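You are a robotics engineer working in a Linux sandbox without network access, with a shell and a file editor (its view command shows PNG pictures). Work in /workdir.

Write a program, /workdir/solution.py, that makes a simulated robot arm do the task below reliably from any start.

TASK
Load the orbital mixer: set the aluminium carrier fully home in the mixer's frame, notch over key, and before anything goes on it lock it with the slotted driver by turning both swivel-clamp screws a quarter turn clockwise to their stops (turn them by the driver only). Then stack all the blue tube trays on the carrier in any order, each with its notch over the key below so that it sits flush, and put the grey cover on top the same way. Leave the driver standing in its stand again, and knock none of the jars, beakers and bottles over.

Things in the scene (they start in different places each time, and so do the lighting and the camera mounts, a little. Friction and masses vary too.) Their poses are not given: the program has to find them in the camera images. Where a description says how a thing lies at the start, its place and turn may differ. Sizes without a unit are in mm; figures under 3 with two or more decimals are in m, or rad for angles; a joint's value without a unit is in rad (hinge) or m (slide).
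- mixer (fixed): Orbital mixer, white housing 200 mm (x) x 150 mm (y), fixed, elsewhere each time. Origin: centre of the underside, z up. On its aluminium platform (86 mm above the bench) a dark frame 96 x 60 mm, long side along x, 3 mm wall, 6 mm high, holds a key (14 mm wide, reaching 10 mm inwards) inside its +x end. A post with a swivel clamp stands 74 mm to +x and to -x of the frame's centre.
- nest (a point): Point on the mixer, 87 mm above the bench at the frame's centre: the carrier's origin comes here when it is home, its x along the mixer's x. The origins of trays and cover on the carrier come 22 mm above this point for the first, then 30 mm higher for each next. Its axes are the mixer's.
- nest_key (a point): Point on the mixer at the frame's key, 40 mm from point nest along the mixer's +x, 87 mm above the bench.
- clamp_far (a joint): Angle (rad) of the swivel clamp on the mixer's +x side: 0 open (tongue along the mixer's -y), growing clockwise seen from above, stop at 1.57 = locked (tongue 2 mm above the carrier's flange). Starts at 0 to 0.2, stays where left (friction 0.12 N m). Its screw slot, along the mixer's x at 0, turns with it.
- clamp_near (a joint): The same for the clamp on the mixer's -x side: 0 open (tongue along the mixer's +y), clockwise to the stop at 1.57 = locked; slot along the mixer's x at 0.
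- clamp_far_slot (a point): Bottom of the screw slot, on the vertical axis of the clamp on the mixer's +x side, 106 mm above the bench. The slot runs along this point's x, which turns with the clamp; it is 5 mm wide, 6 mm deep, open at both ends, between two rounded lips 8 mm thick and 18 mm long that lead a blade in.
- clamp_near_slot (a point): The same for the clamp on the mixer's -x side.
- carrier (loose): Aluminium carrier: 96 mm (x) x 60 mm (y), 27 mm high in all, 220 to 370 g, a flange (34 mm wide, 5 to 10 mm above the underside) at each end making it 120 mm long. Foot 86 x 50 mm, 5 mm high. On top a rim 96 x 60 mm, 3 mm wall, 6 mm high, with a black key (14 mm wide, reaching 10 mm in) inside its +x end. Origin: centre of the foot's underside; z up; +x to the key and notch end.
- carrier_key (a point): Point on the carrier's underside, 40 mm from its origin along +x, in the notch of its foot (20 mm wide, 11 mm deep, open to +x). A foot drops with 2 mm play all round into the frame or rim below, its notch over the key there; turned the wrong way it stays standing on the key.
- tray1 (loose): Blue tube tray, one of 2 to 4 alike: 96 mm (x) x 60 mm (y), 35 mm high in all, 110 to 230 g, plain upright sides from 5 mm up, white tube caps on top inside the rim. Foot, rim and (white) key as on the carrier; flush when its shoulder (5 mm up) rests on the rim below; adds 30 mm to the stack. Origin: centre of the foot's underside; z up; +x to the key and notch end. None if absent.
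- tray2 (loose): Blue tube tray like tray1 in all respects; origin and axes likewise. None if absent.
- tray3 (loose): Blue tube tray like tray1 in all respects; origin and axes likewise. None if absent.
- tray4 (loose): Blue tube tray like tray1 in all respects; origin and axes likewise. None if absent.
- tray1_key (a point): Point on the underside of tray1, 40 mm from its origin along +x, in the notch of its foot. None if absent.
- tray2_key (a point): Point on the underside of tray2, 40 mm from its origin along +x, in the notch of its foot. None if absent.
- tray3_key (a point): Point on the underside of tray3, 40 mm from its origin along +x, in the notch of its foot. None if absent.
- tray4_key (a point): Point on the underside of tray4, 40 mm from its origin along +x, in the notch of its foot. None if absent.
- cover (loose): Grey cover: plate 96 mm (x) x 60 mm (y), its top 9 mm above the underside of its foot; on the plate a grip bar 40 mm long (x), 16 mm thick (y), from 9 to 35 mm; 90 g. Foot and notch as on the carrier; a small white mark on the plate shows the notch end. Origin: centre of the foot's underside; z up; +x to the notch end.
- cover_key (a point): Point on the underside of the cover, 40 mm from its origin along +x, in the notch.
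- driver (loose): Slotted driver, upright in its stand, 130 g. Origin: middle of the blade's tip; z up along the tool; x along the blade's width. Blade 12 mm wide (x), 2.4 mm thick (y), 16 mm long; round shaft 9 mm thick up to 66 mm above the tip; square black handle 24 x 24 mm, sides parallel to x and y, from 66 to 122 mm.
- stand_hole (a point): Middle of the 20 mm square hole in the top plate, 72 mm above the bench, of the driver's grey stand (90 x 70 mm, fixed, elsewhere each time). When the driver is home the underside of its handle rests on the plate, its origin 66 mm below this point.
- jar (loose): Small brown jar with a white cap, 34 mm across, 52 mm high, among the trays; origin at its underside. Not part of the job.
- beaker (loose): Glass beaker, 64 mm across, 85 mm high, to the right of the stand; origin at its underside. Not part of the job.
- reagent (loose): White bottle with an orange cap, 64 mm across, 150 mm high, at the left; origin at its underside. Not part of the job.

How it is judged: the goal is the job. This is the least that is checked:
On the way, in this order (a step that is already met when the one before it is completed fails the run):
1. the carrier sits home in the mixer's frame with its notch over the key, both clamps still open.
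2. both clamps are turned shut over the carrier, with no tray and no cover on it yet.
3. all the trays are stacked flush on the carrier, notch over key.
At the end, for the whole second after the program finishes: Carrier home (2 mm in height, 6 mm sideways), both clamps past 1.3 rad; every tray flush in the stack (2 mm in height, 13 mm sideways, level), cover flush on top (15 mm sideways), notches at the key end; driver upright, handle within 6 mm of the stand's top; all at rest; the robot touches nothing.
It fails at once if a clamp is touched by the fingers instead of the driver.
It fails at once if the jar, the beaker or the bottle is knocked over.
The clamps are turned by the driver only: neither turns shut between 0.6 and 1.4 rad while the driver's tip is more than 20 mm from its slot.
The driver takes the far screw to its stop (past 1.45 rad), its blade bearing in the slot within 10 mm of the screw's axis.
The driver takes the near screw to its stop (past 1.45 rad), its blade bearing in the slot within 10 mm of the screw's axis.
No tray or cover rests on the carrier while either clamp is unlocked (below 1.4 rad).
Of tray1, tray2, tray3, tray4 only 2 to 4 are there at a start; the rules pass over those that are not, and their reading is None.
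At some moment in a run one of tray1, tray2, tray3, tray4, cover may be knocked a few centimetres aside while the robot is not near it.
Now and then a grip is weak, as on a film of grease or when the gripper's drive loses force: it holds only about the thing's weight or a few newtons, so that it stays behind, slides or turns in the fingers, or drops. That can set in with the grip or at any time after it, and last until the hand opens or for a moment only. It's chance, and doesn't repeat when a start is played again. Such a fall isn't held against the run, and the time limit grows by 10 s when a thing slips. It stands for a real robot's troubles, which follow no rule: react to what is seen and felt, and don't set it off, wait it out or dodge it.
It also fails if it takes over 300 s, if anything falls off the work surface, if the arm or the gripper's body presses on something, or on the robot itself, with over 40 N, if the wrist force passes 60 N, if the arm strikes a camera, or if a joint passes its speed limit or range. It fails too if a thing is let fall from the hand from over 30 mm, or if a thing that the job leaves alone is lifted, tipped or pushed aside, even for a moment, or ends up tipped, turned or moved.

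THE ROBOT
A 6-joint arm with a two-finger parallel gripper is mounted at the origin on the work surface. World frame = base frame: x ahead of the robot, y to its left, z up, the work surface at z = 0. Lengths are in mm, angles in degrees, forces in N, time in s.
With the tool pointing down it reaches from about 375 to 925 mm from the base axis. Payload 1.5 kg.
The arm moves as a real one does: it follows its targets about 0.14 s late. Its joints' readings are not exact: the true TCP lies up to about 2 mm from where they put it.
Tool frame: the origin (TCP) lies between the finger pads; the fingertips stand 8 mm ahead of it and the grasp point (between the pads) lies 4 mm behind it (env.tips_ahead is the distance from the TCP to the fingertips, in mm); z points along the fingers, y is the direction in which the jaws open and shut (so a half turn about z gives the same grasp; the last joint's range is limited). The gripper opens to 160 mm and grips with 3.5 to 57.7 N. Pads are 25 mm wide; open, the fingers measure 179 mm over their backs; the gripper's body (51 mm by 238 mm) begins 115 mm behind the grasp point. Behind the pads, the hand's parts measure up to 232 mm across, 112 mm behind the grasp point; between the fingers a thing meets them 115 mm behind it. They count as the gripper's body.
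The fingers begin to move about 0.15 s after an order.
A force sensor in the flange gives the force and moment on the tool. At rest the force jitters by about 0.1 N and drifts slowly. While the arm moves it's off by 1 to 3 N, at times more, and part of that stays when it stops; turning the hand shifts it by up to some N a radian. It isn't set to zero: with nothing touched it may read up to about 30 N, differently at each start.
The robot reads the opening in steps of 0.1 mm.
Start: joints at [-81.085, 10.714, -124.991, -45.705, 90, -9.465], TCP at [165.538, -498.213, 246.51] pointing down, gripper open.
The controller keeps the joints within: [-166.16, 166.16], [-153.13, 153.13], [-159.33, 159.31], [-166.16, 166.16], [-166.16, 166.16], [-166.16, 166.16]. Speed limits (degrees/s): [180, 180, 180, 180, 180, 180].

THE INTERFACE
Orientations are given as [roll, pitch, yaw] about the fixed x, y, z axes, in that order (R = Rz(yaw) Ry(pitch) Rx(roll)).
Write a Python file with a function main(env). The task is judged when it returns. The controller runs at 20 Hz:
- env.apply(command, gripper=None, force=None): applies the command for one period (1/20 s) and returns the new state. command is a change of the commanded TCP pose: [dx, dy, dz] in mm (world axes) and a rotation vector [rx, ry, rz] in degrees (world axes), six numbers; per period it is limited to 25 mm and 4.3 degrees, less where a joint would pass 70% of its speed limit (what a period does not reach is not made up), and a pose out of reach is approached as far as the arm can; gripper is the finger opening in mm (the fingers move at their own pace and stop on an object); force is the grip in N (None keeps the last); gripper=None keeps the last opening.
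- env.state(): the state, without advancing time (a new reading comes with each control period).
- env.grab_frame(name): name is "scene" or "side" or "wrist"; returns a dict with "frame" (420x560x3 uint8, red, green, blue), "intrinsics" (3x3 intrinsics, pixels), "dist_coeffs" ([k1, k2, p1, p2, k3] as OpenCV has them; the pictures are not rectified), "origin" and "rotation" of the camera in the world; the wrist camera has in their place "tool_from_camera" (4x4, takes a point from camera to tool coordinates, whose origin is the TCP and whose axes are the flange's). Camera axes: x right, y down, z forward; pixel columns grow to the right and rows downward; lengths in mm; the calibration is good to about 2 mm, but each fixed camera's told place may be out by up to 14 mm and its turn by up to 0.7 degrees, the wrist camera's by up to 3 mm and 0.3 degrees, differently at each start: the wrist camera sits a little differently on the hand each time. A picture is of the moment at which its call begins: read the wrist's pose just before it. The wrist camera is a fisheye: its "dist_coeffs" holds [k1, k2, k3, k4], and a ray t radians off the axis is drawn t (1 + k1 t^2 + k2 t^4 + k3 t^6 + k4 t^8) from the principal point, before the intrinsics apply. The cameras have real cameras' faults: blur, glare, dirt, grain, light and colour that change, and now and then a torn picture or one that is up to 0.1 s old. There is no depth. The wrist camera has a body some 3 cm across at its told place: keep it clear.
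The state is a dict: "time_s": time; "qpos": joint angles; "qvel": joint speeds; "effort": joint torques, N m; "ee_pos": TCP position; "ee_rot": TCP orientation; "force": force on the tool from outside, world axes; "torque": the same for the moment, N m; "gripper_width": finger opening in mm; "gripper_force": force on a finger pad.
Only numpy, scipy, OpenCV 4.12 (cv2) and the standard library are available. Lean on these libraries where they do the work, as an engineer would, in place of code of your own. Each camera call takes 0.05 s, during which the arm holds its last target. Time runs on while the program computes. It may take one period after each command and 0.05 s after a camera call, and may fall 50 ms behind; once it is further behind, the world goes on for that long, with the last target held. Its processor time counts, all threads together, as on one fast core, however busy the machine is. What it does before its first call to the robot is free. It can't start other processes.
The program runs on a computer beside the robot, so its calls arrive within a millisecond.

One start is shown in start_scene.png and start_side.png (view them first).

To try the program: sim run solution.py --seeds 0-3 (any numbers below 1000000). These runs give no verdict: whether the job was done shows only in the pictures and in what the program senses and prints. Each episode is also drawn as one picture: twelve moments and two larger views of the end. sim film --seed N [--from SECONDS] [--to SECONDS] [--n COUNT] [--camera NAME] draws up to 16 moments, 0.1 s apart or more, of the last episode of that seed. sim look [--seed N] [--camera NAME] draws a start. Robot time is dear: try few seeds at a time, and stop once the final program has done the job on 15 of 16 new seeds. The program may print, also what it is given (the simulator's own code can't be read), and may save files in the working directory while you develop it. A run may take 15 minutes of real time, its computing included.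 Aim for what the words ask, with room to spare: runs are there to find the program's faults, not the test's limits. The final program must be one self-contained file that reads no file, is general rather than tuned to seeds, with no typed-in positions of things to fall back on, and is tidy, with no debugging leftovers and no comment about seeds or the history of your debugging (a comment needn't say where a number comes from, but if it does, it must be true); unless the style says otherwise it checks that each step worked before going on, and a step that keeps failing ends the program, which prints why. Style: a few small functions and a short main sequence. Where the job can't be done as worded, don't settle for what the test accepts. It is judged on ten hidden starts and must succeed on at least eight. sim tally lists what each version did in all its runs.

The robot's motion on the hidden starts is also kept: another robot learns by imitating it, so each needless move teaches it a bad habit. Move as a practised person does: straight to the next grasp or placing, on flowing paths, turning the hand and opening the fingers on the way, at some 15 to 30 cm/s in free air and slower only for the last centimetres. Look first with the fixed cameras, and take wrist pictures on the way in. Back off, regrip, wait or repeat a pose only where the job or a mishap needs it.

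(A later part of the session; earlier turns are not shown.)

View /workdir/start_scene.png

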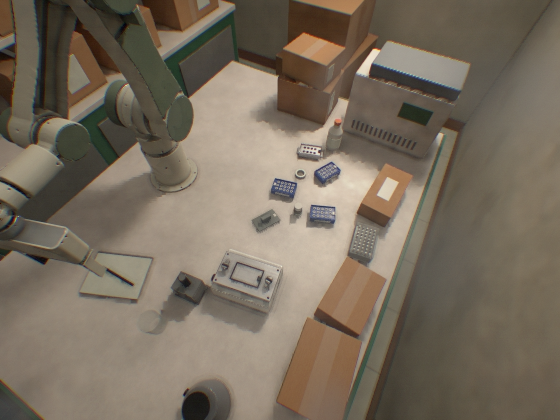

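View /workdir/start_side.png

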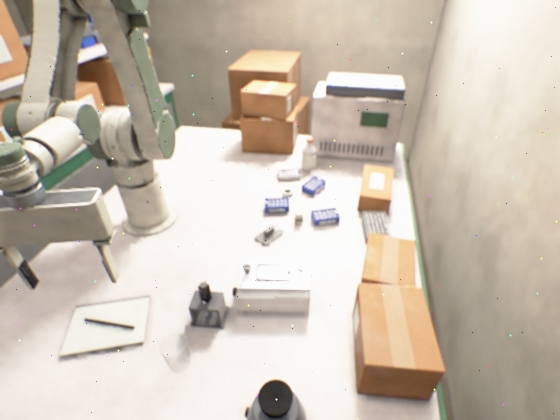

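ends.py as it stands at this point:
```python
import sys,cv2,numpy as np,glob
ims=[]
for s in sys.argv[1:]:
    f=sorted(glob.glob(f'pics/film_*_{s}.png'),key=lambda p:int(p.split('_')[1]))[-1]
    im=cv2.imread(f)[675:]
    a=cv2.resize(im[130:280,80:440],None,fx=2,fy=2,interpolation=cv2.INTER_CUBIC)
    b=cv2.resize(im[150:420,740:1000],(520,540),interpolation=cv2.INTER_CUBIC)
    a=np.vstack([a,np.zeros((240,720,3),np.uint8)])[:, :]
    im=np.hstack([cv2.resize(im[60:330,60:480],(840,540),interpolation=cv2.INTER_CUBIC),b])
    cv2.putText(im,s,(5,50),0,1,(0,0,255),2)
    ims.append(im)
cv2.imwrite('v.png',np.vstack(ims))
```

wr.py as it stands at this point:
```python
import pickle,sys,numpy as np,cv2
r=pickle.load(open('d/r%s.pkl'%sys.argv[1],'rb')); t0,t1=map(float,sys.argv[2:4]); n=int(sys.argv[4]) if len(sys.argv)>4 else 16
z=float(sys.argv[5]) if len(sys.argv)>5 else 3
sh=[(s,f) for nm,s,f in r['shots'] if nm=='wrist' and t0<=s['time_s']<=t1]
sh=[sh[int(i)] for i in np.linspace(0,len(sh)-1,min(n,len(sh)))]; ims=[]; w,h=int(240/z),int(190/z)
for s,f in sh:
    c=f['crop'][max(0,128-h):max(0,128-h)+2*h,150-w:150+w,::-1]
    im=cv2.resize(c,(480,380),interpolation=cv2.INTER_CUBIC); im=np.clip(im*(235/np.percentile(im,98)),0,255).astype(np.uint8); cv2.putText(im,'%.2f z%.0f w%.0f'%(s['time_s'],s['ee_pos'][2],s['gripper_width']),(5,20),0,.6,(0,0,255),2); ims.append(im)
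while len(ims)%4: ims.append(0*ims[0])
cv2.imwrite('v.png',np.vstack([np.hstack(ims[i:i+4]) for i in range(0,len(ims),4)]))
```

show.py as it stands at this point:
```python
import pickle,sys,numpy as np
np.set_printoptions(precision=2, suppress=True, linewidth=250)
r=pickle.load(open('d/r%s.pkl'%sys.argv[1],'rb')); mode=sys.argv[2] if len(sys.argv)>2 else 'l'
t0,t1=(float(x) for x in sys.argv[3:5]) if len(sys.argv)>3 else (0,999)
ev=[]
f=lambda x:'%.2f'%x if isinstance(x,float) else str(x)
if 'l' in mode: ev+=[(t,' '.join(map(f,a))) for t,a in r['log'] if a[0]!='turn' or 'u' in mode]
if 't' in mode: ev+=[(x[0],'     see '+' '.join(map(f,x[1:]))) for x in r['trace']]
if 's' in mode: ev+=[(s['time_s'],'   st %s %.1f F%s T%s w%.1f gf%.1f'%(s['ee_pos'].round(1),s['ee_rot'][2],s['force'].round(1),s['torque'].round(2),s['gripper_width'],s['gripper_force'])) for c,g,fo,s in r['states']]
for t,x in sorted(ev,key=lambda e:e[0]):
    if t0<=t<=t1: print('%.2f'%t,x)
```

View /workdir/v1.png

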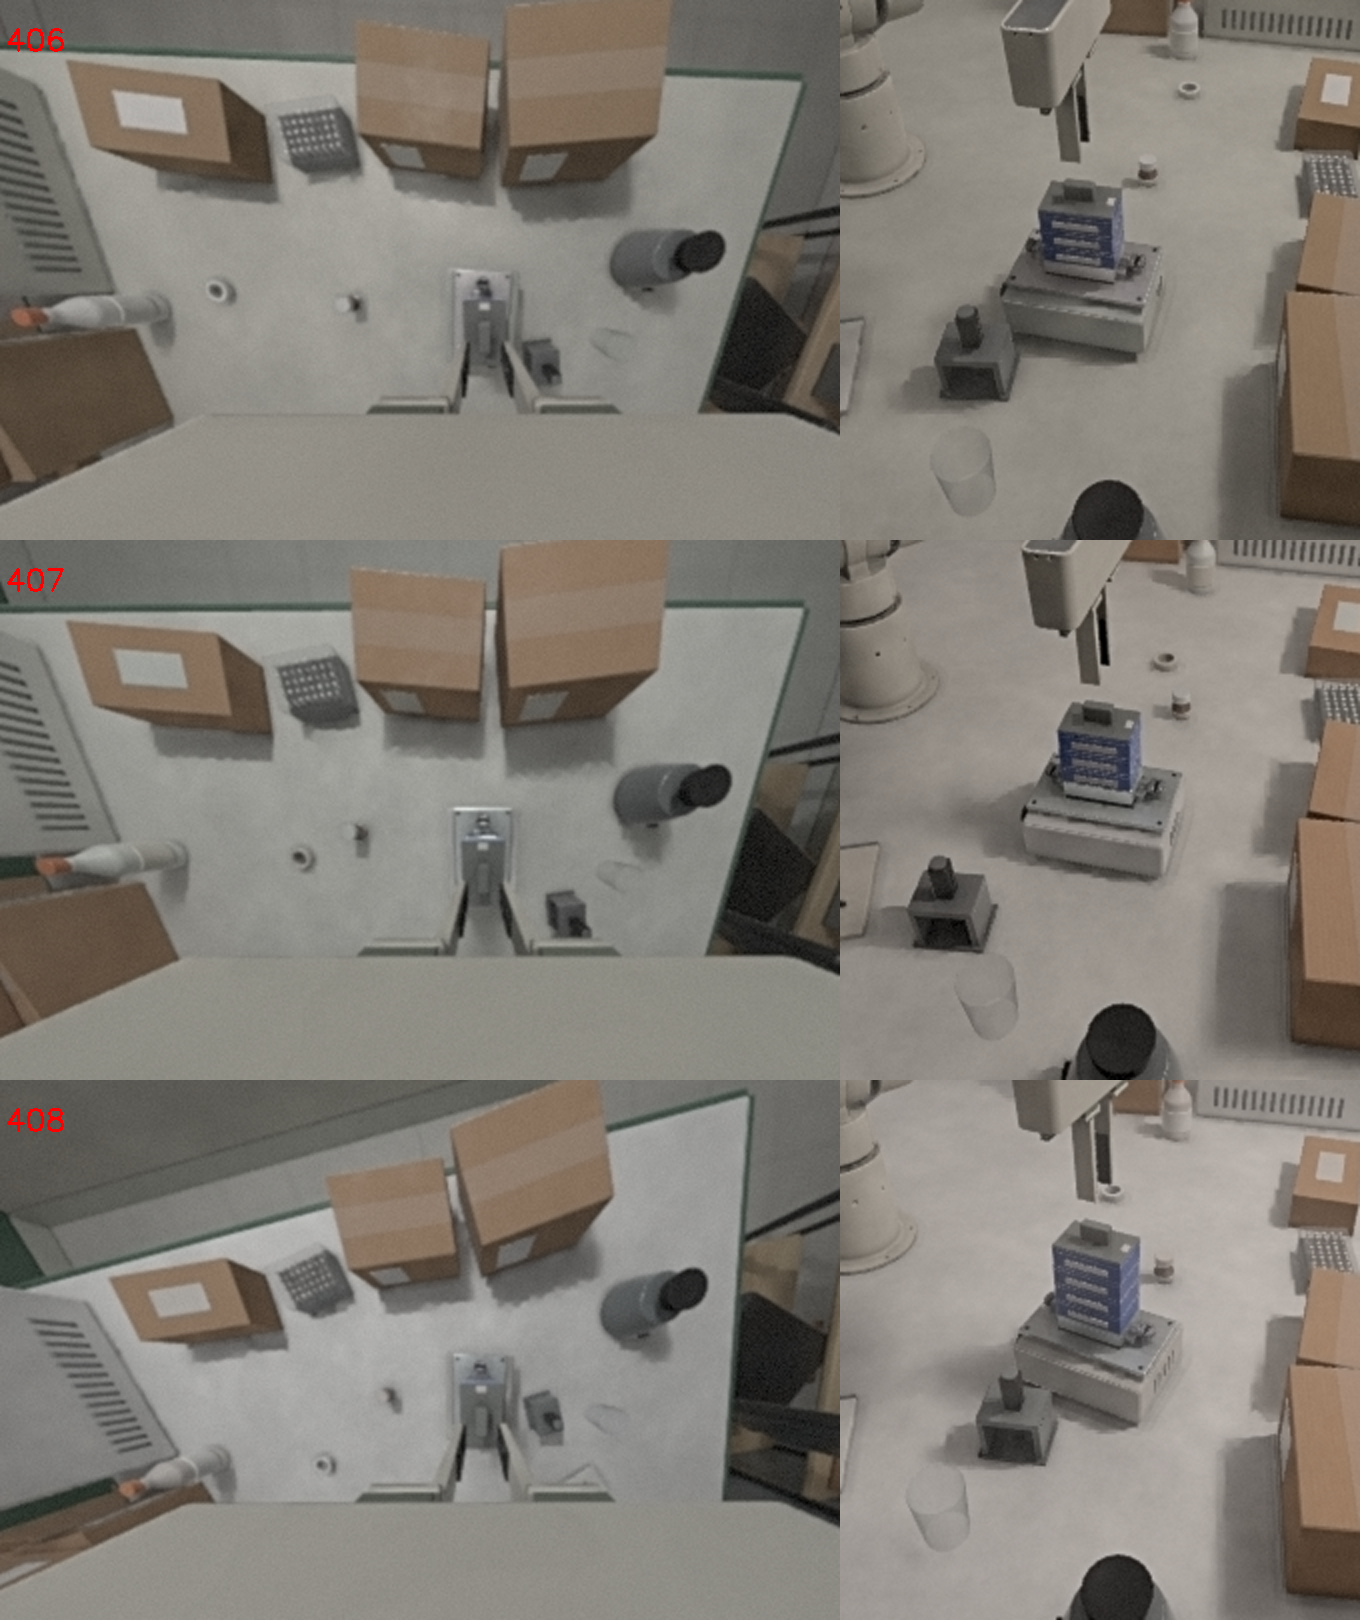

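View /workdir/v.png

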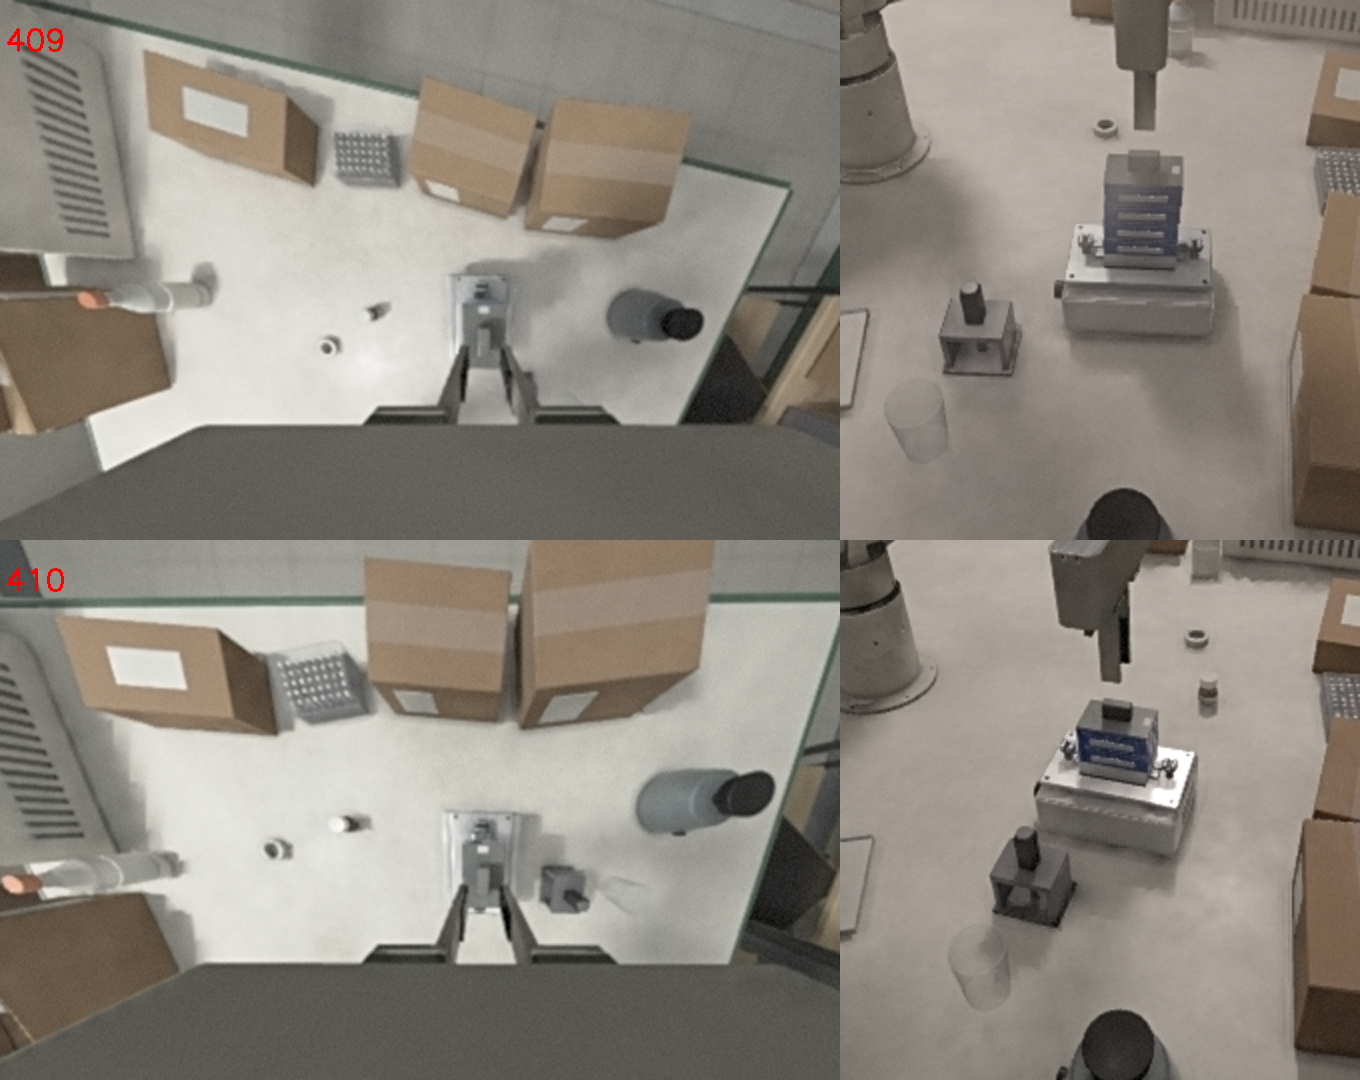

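```bash
cd /workdir && sim run solution.py --seeds 411-415 | grep -v drawn; python3 ends.py 411 412 413; cp v.png v1.png; python3 ends.py 414 415; md5sum solution.py; sim tally | tail -14 | cut -c1-260
```

```text
seed 411: ran (73.5 s, 2.25 s of it while the program computed)
  peaks (forces smoothed over 0.04 s; joint_speed as a share of its limit): {'wrist_N': 10.81, 'joint_speed': 0.42}
  printed:
    driver: the grip is weak
    done: carrier locked, 3 trays and the cover stacked
seed 412: ran (61.04 s, 2.19 s of it while the program computed)
  peaks (forces smoothed over 0.04 s; joint_speed as a share of its limit): {'wrist_N': 10.28, 'joint_speed': 0.42}
  printed:
    done: carrier locked, 2 trays and the cover stacked
seed 413: ran (82.11 s, 2.26 s of it while the program computed)
  peaks (forces smoothed over 0.04 s; joint_speed as a share of its limit): {'wrist_N': 16.69, 'joint_speed': 0.48}
  printed:
    tray: the grip is weak
    done: carrier locked, 4 trays and the cover stacked
seed 414: ran (62.26 s, 2.11 s of it while the program computed)
  peaks (forces smoothed over 0.04 s; joint_speed as a share of its limit): {'wrist_N': 11.19, 'joint_speed': 0.46}
  printed:
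    done: carrier locked, 2 trays and the cover stacked
seed 415: ran (70.94 s, 2.39 s of it while the program computed)
  peaks (forces smoothed over 0.04 s; joint_speed as a share of its limit): {'wrist_N': 9.54, 'joint_speed': 0.43}
  printed:
    done: carrier locked, 3 trays and the cover stacked
5 run
b6edde4d239dbe652db2271351204c04  solution.py
versions 1-17: 80 runs
version 18, dev.py: 8 runs, on seeds 24,26,36,41-45; peak wrist force 19 N, highest fall 2 mm, largest shift of a thing to be left alone 12 mm
version 19, dev.py: 1 runs, on seeds 45; peak wrist force 12 N, highest fall 0 mm, largest shift of a thing to be left alone 0 mm
version 20, dev.py: 8 runs, on seeds 42-43,46-51; peak wrist force 14 N, highest fall 0 mm, largest shift of a thing to be left alone 0 mm
version 21, solution.py: 10 runs, on seeds 200-209; peak wrist force 22 N, highest fall 0 mm, largest shift of a thing to be left alone 0 mm
version 22, dev.py: 1 runs, on seeds 207; peak wrist force 12 N, highest fall 24 mm, largest shift of a thing to be left alone 0 mm
version 23, solution.py: 11 runs, on seeds 300-310; peak wrist force 19 N, highest fall 0 mm, largest shift of a thing to be left alone 0 mm
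version 24, dev.py: 2 runs, on seeds 303,307; peak wrist force 15 N, highest fall 5 mm, largest shift of a thing to be left alone 27 mm
version 25, dev.py: 1 runs, on seeds 307; peak wrist force 10 N, highest fall 0 mm, largest shift of a thing to be left alone 0 mm
version 26, dev.py: 1 runs, on seeds 207; peak wrist force 44 N, highest fall 0 mm, largest shift of a thing to be left alone 0 mm
version 27, dev.py: 1 runs, on seeds 207; peak wrist force 61 N, highest fall 0 mm, largest shift of a thing to be left alone 0 mm
version 28, dev.py: 1 runs, on seeds 207; peak wrist force 12 N, highest fall 0 mm, largest shift of a thing to be left alone 0 mm
version 29, solution.py as it stands: 16 runs, on seeds 400-415; peak wrist force 17 N, highest fall 0 mm, largest shift of a thing to be left alone 0 mm
```

View /workdir/v1.png

View /workdir/v.png

```bash
cd /workdir && sim tally | cut -c1-300 | head -5; sim tally --help 2>&1 | head; python3 wr.py 303 58.7 72 16 1.6; grep -n -i "seed\|debug\|LOG\|TRACE\|HOOK\|open(['\"]" solution.py
```

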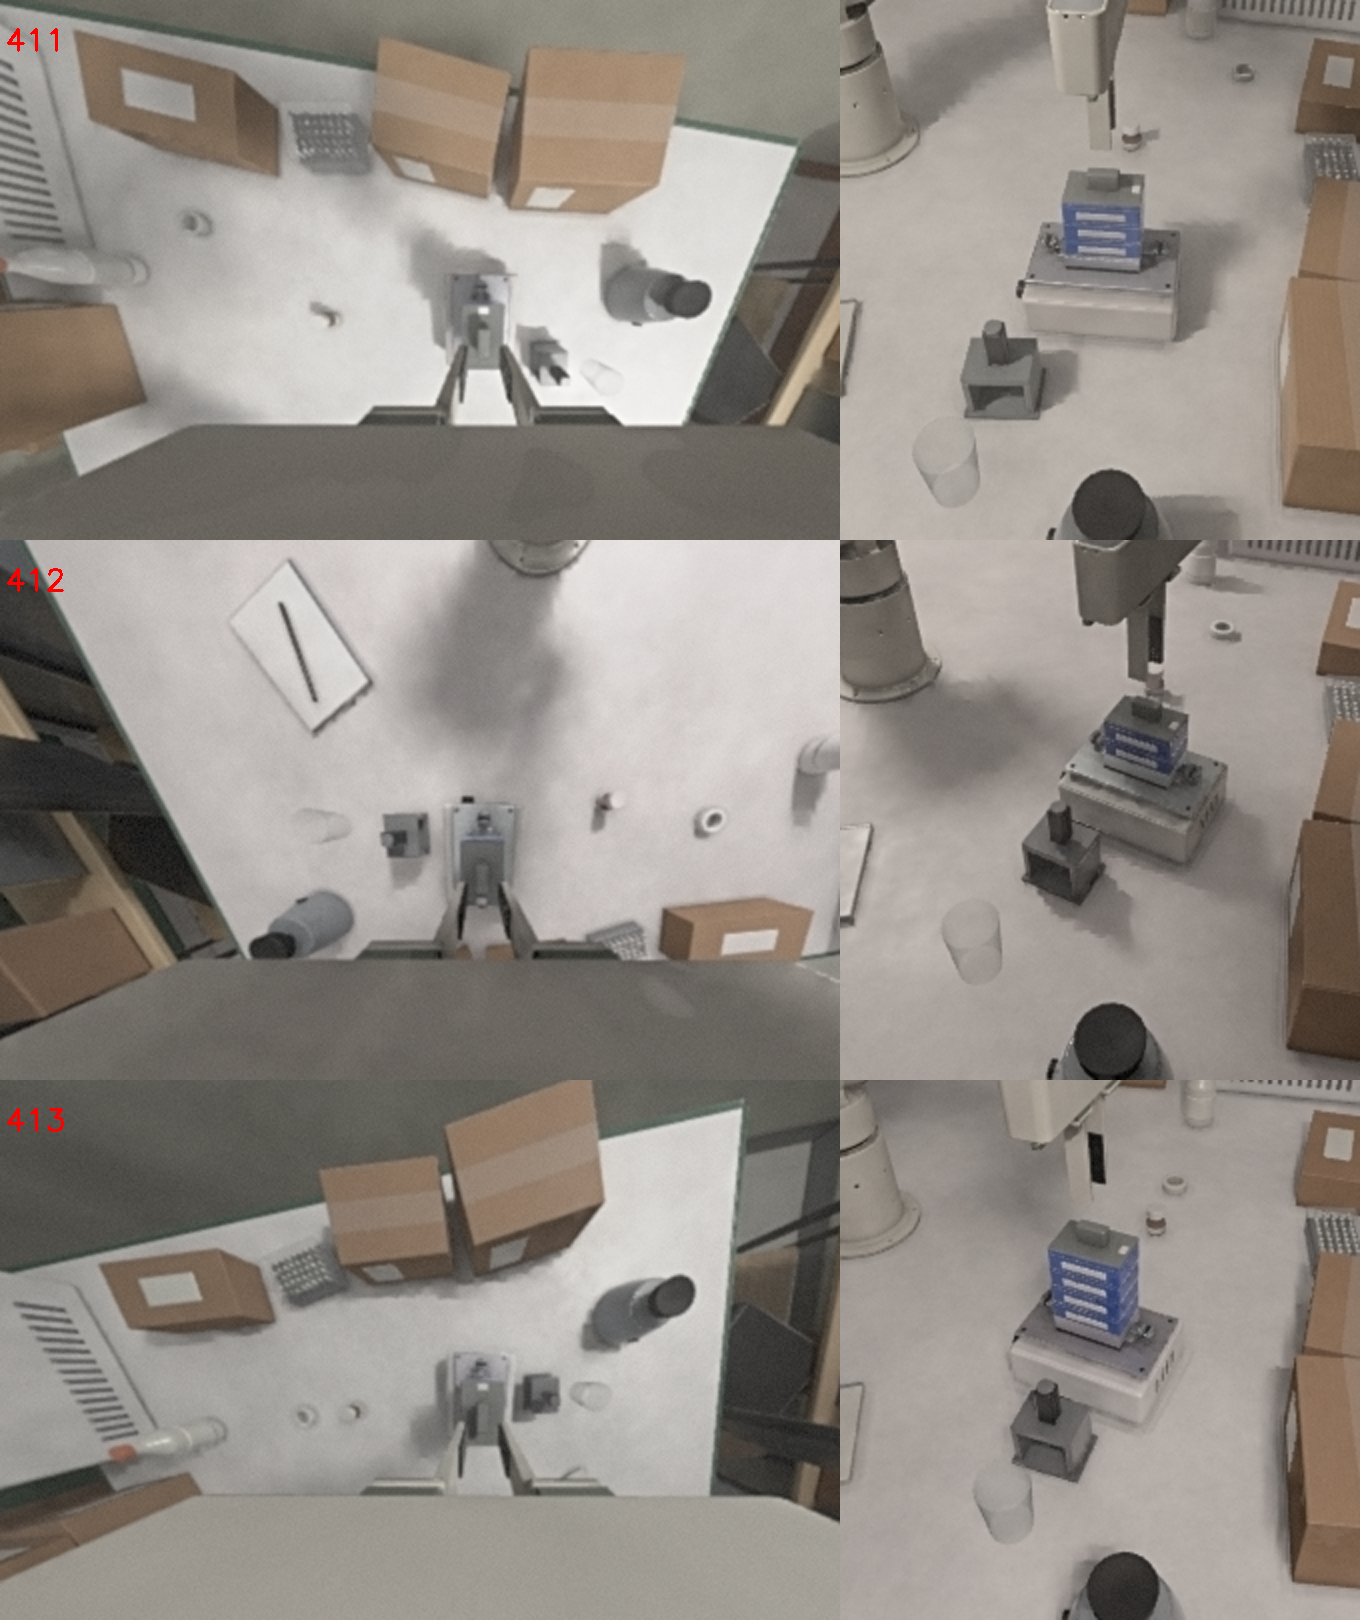

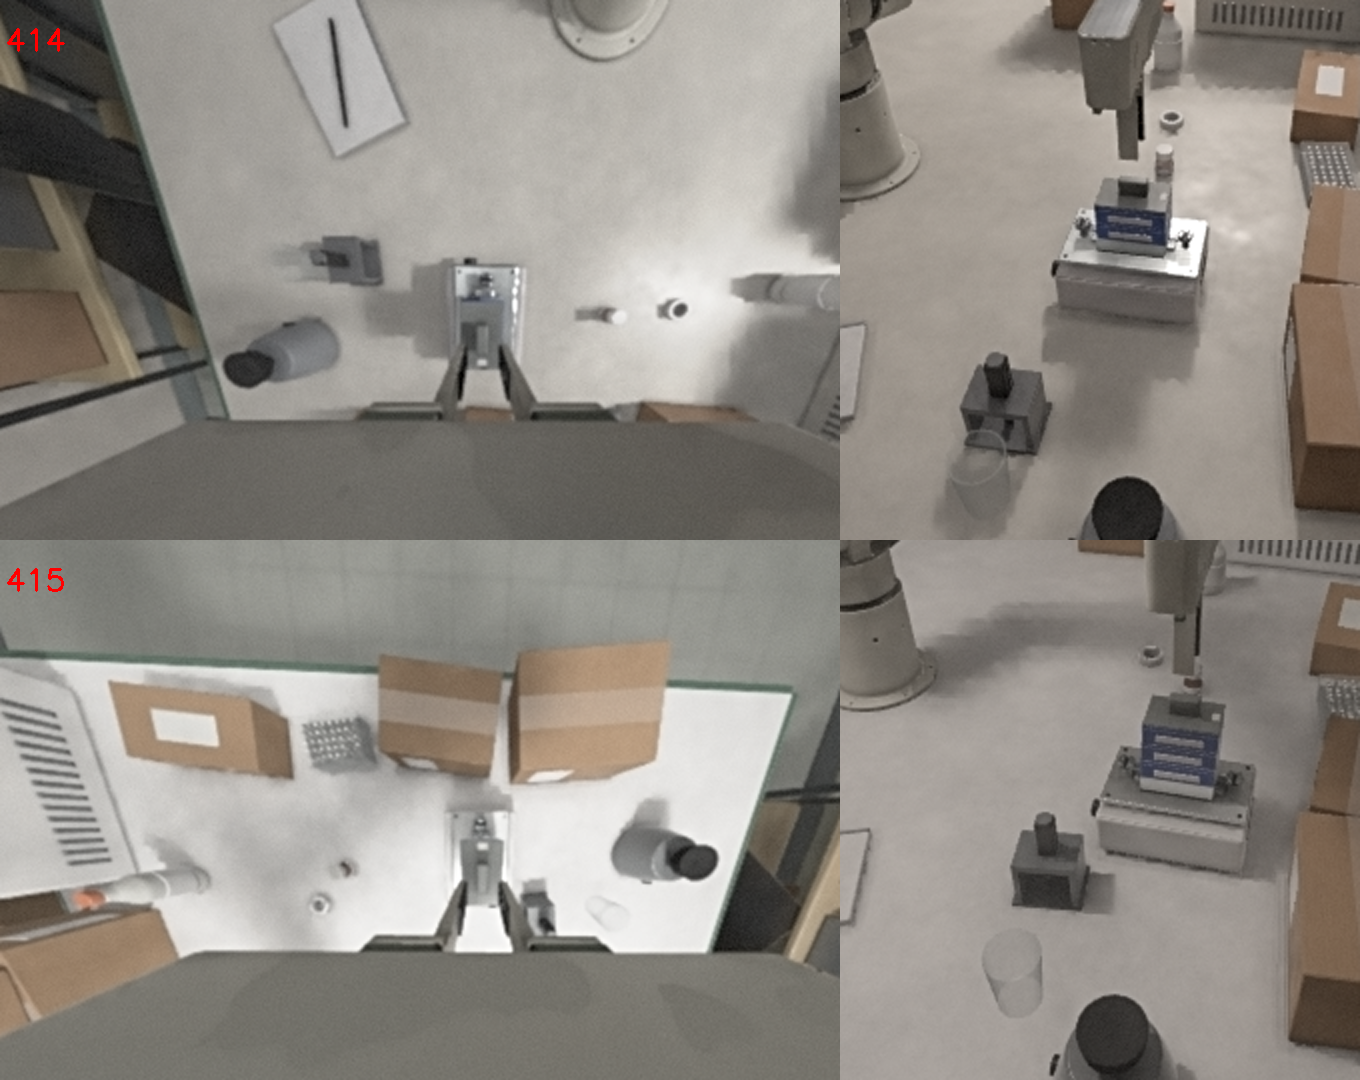

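```text
versions 1-17: 80 runs
version 18, dev.py: 8 runs, on seeds 24,26,36,41-45; peak wrist force 19 N, highest fall 2 mm, largest shift of a thing to be left alone 12 mm
version 19, dev.py: 1 runs, on seeds 45; peak wrist force 12 N, highest fall 0 mm, largest shift of a thing to be left alone 0 mm
version 20, dev.py: 8 runs, on seeds 42-43,46-51; peak wrist force 14 N, highest fall 0 mm, largest shift of a thing to be left alone 0 mm
version 21, solution.py: 10 runs, on seeds 200-209; peak wrist force 22 N, highest fall 0 mm, largest shift of a thing to be left alone 0 mm
usage: sim tally [-h] [program]

positional arguments:
  program

options:
  -h, --help  show this help message and exit
134:            return np.log(colours[..., 2] / colours[..., :2].mean(2))
362:            rear, front = np.log(cv2.remap(pic.grey, pixels, None, cv2.INTER_CUBIC)).reshape(-1, 2, 5).mean(2).T
```

```bash
cd /workdir && cp v.png v1.png; sim film --seed 303 --from 0 --to 96 --n 16 --camera scene; ls pics | grep "_303\|_307"; python3 show.py 303 l 0 1 | cut -c1-400
```

View /workdir/v1.png

```text
picture: /workdir/pics/part_6_303.png
film_114_303.png
film_115_303.png
film_120_307.png
film_121_307.png
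film_122_307.png
part_2_307.png
part_3_307.png
part_6_303.png
0.00 [('nest', array([ 575. , -272.5,   87. ,   -6. ])), ('carrier', array([435., 315.,   0., -18.])), ('tray', array([472.5, 190. ,   0. , -12. ])), ('tray', array([ 637.5,   25. ,    0. , -150. ])), ('tray', array([ 607.5,  330. ,    0. , -180. ])), ('tray', array([607.5, 157.5,   0. ,  -6. ])), ('cover', array([447.5, -70. ,   0. ,  60. ])), ('stand', array([ 440. , -437.5,    0. ,    9. ])), (
```

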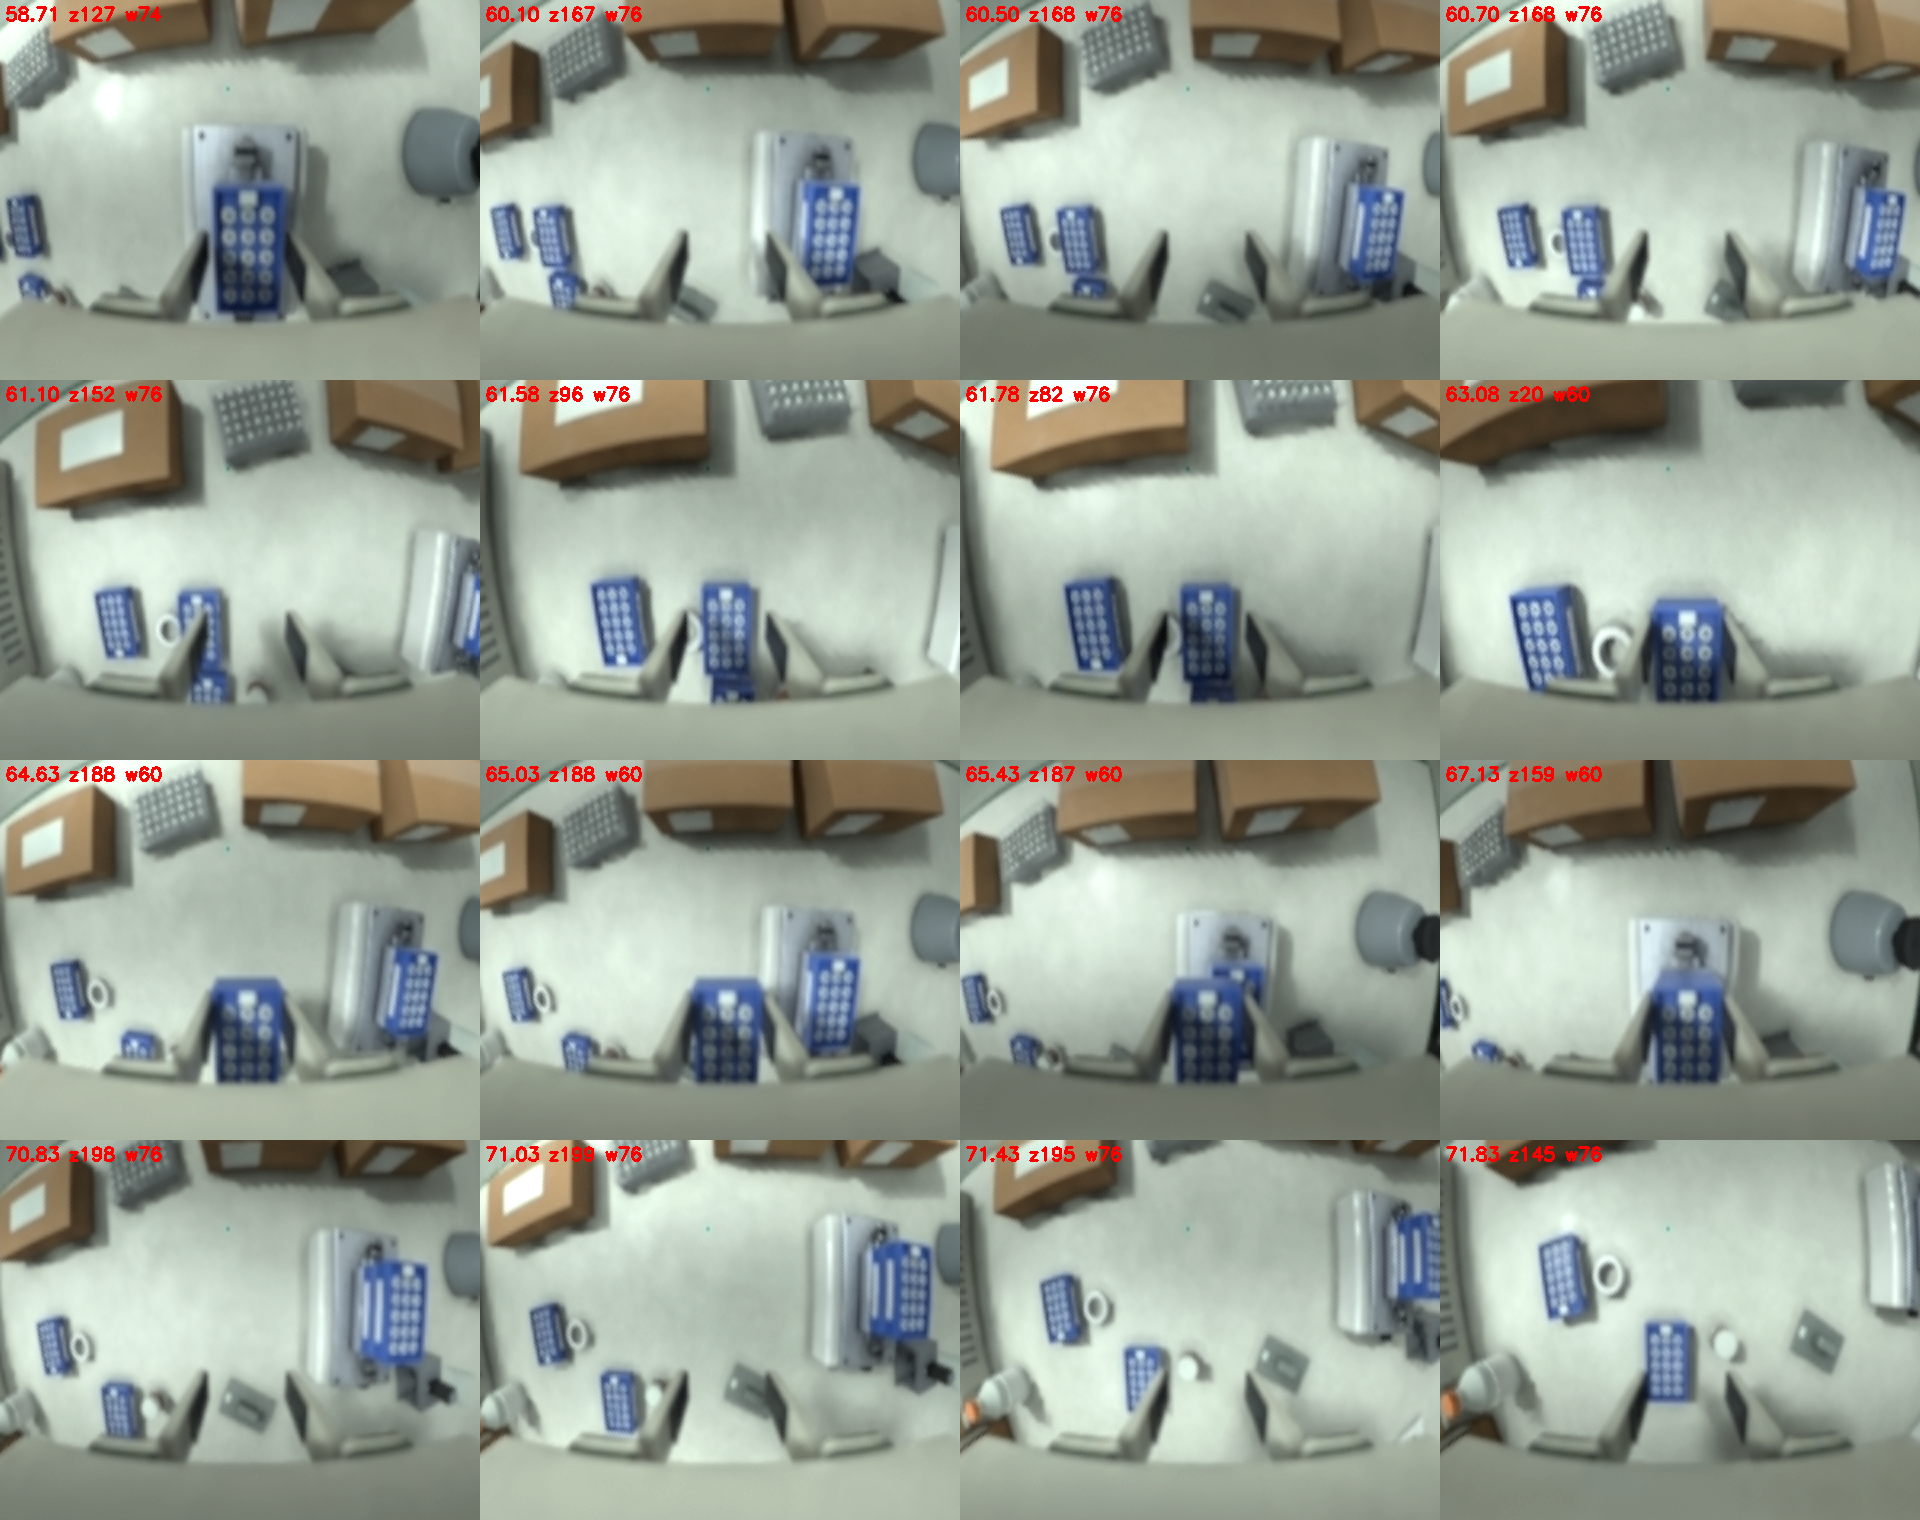

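```bash
cd /workdir && python3 show.py 303 l 0 1 | cut -c390-900; cat > tj.py <<'E'
exec(open('rp.py').read())
r=rec(303); L=dict(r['log'][0][1][0])
for k in ('tape','jar'):
    print(k,L[k])
    for s,f in shots(r):
        c=L[k]+[-6,14,0,0]
        if apart(s['ee_pos'],c)<190 and s['gripper_width']>30:
            p=picture(s,f,np.array([-1,-1.8,0,0.05,-.2,.5]))
            sc,po=search(p,k,c,(45,45),[0])[0]
            if sc>.6: print('  %.1f'%s['time_s'],round(float(sc),2),fit(p,k,po)[0][:3])
E
python3 tj.py
```

View /workdir/pics/part_6_303.png

```text
  9. ])), ('bottle', array([502.5, 507.5,   0. ,   0. ])), ('tape', array([590., 230.,   0.,   0.])), ('jar', array([482.5, 110. ,   0. ,   0. ]))]
tape [590. 230.   0.   0.]
  5.8 0.77 [581.94 243.73   3.64]
  6.0 0.71 [581.83 244.19   2.59]
  6.2 0.78 [581.16 244.55   3.94]
  6.4 0.88 [581.15 245.73   4.49]
  6.6 0.86 [580.25 246.8    5.  ]
  6.9 0.93 [580.53 247.36   5.99]
  7.1 0.89 [580.5  248.26   3.8 ]
  8.2 0.95 [579.69 247.93   6.02]
  8.4 0.96 [579.27 247.85   6.42]
  60.9 0.75 [580.16 253.92  -0.03]
  61.1 0.74 [581.5  251.53   2.57]
  61.3 0.83 [549.94 219.93   6.65]
  61.8 0.67 [581.5 254.    0. ]
  62.9 0.88 [579. 249.   0.]
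  63.1 0.93 [589.  271.5   0. ]
  71.4 0.92 [586.6  270.05   4.53]
  71.6 0.85 [586.52 270.76   3.33]
  71.8 0.94 [585.71 269.88   6.2 ]
  72.0 0.92 [585.3  269.81   5.5 ]
  72.2 0.92 [584.86 269.37   7.61]
  73.3 0.91 [584.72 269.1    6.91]
  73.5 0.91 [584.62 269.15   6.65]
  73.7 0.9 [584.7  269.02   6.71]
  79.7 0.92 [589.11 279.8    5.14]
  79.9 0.91 [588.35 270.51   5.14]
  80.1 0.9 [588.   271.34   6.19]
  80.3 0.9 [588.46 271.89   6.2 ]
  80.5 0.91 [588.94 272.73   4.6 ]
  80.7 0.74 [589.66 273.83   5.26]
  80.9 0.64 [589.99 274.15   5.88]
  82.0 0.8 [589.62 273.45   2.81]
  82.2 0.76 [589.6  273.31   2.57]
  82.4 0.77 [589. 274.   0.]
jar [482.5 110.    0.    0. ]
  5.2 0.66 [472.42 127.44 -17.02]
  5.4 0.79 [472.78 123.39 -14.88]
  5.6 0.7 [474.42 118.32  -5.5 ]
  5.8 0.69 [476.03 116.65  -8.67]
  6.2 0.64 [475.53 114.1  -13.41]
  6.4 0.84 [474.36 107.55 -22.74]
  6.6 0.75 [474.01  99.49 -28.77]
  10.2 0.64 [468.92 129.25 -20.8 ]
  52.5 0.7 [469.26 130.27 -21.4 ]
  52.8 0.67 [466.98 128.2  -20.93]
  53.0 0.67 [465.91 129.2  -21.88]
  53.2 0.67 [466.43 129.63 -21.46]
  60.7 0.99 [459.   96.5   0. ]
  60.9 0.91 [474.  116.5   0. ]
  61.1 0.98 [469.  111.5   0. ]
  71.0 0.79 [470.42 125.05 -13.71]
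  71.4 0.69 [473.92 118.27 -14.99]
  71.6 0.64 [474.71 116.46 -12.92]
  71.8 0.65 [474.78 115.08 -12.97]
  72.0 0.78 [472.75 110.46 -21.64]
  72.2 0.7 [472.45 109.11 -22.91]
  73.3 0.67 [470.32 105.79 -22.12]
  73.5 0.72 [470.2  105.24 -23.92]
  73.7 0.61 [470.29 105.44 -24.69]
  75.1 0.69 [472.82 122.67 -16.1 ]
  75.3 0.62 [469.66 126.37 -19.23]
  79.5 0.86 [476.5 119.    0. ]
  79.7 0.79 [468.69 127.89 -20.64]
  79.9 0.83 [466.92 115.21 -20.4 ]
  80.1 0.62 [469.73 114.23 -15.68]
  84.6 0.6 [483.5  115.12  -5.37]
```

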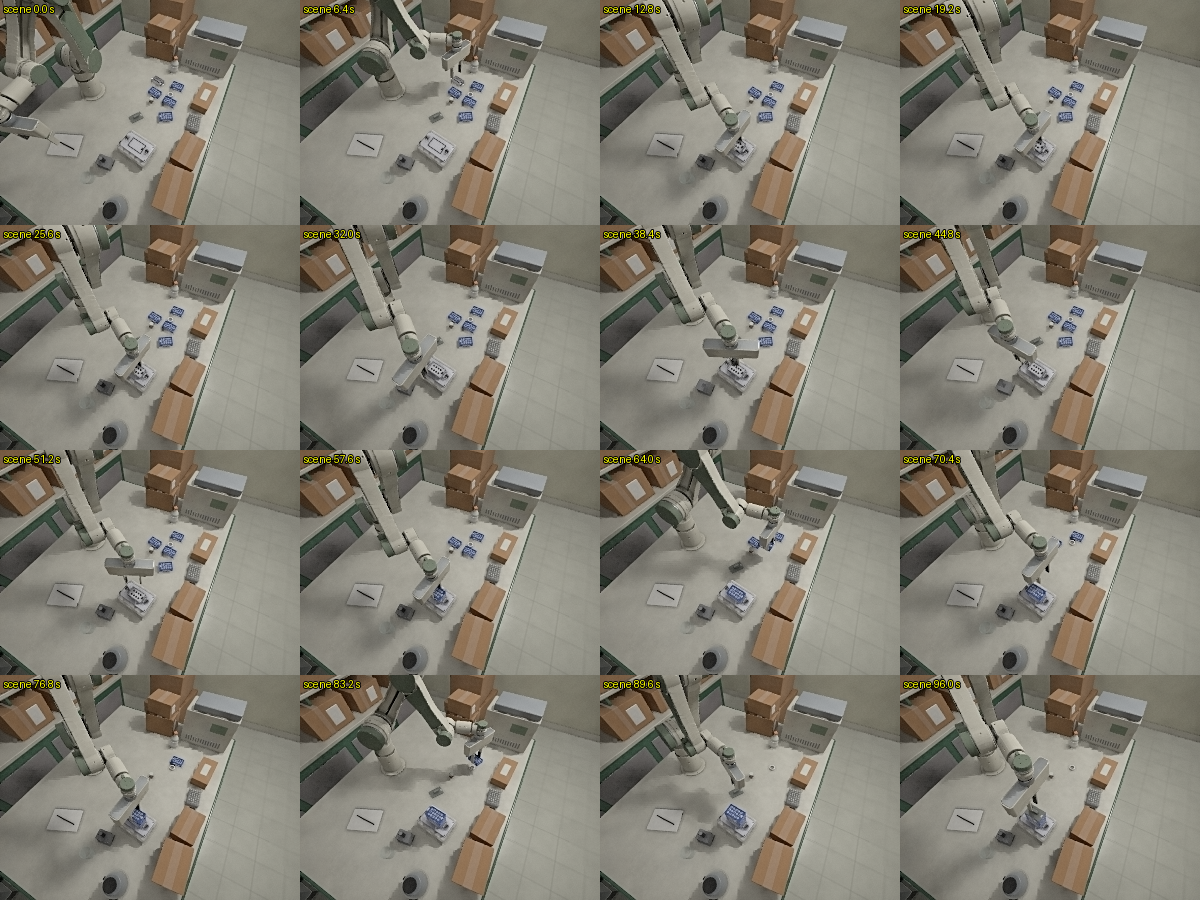

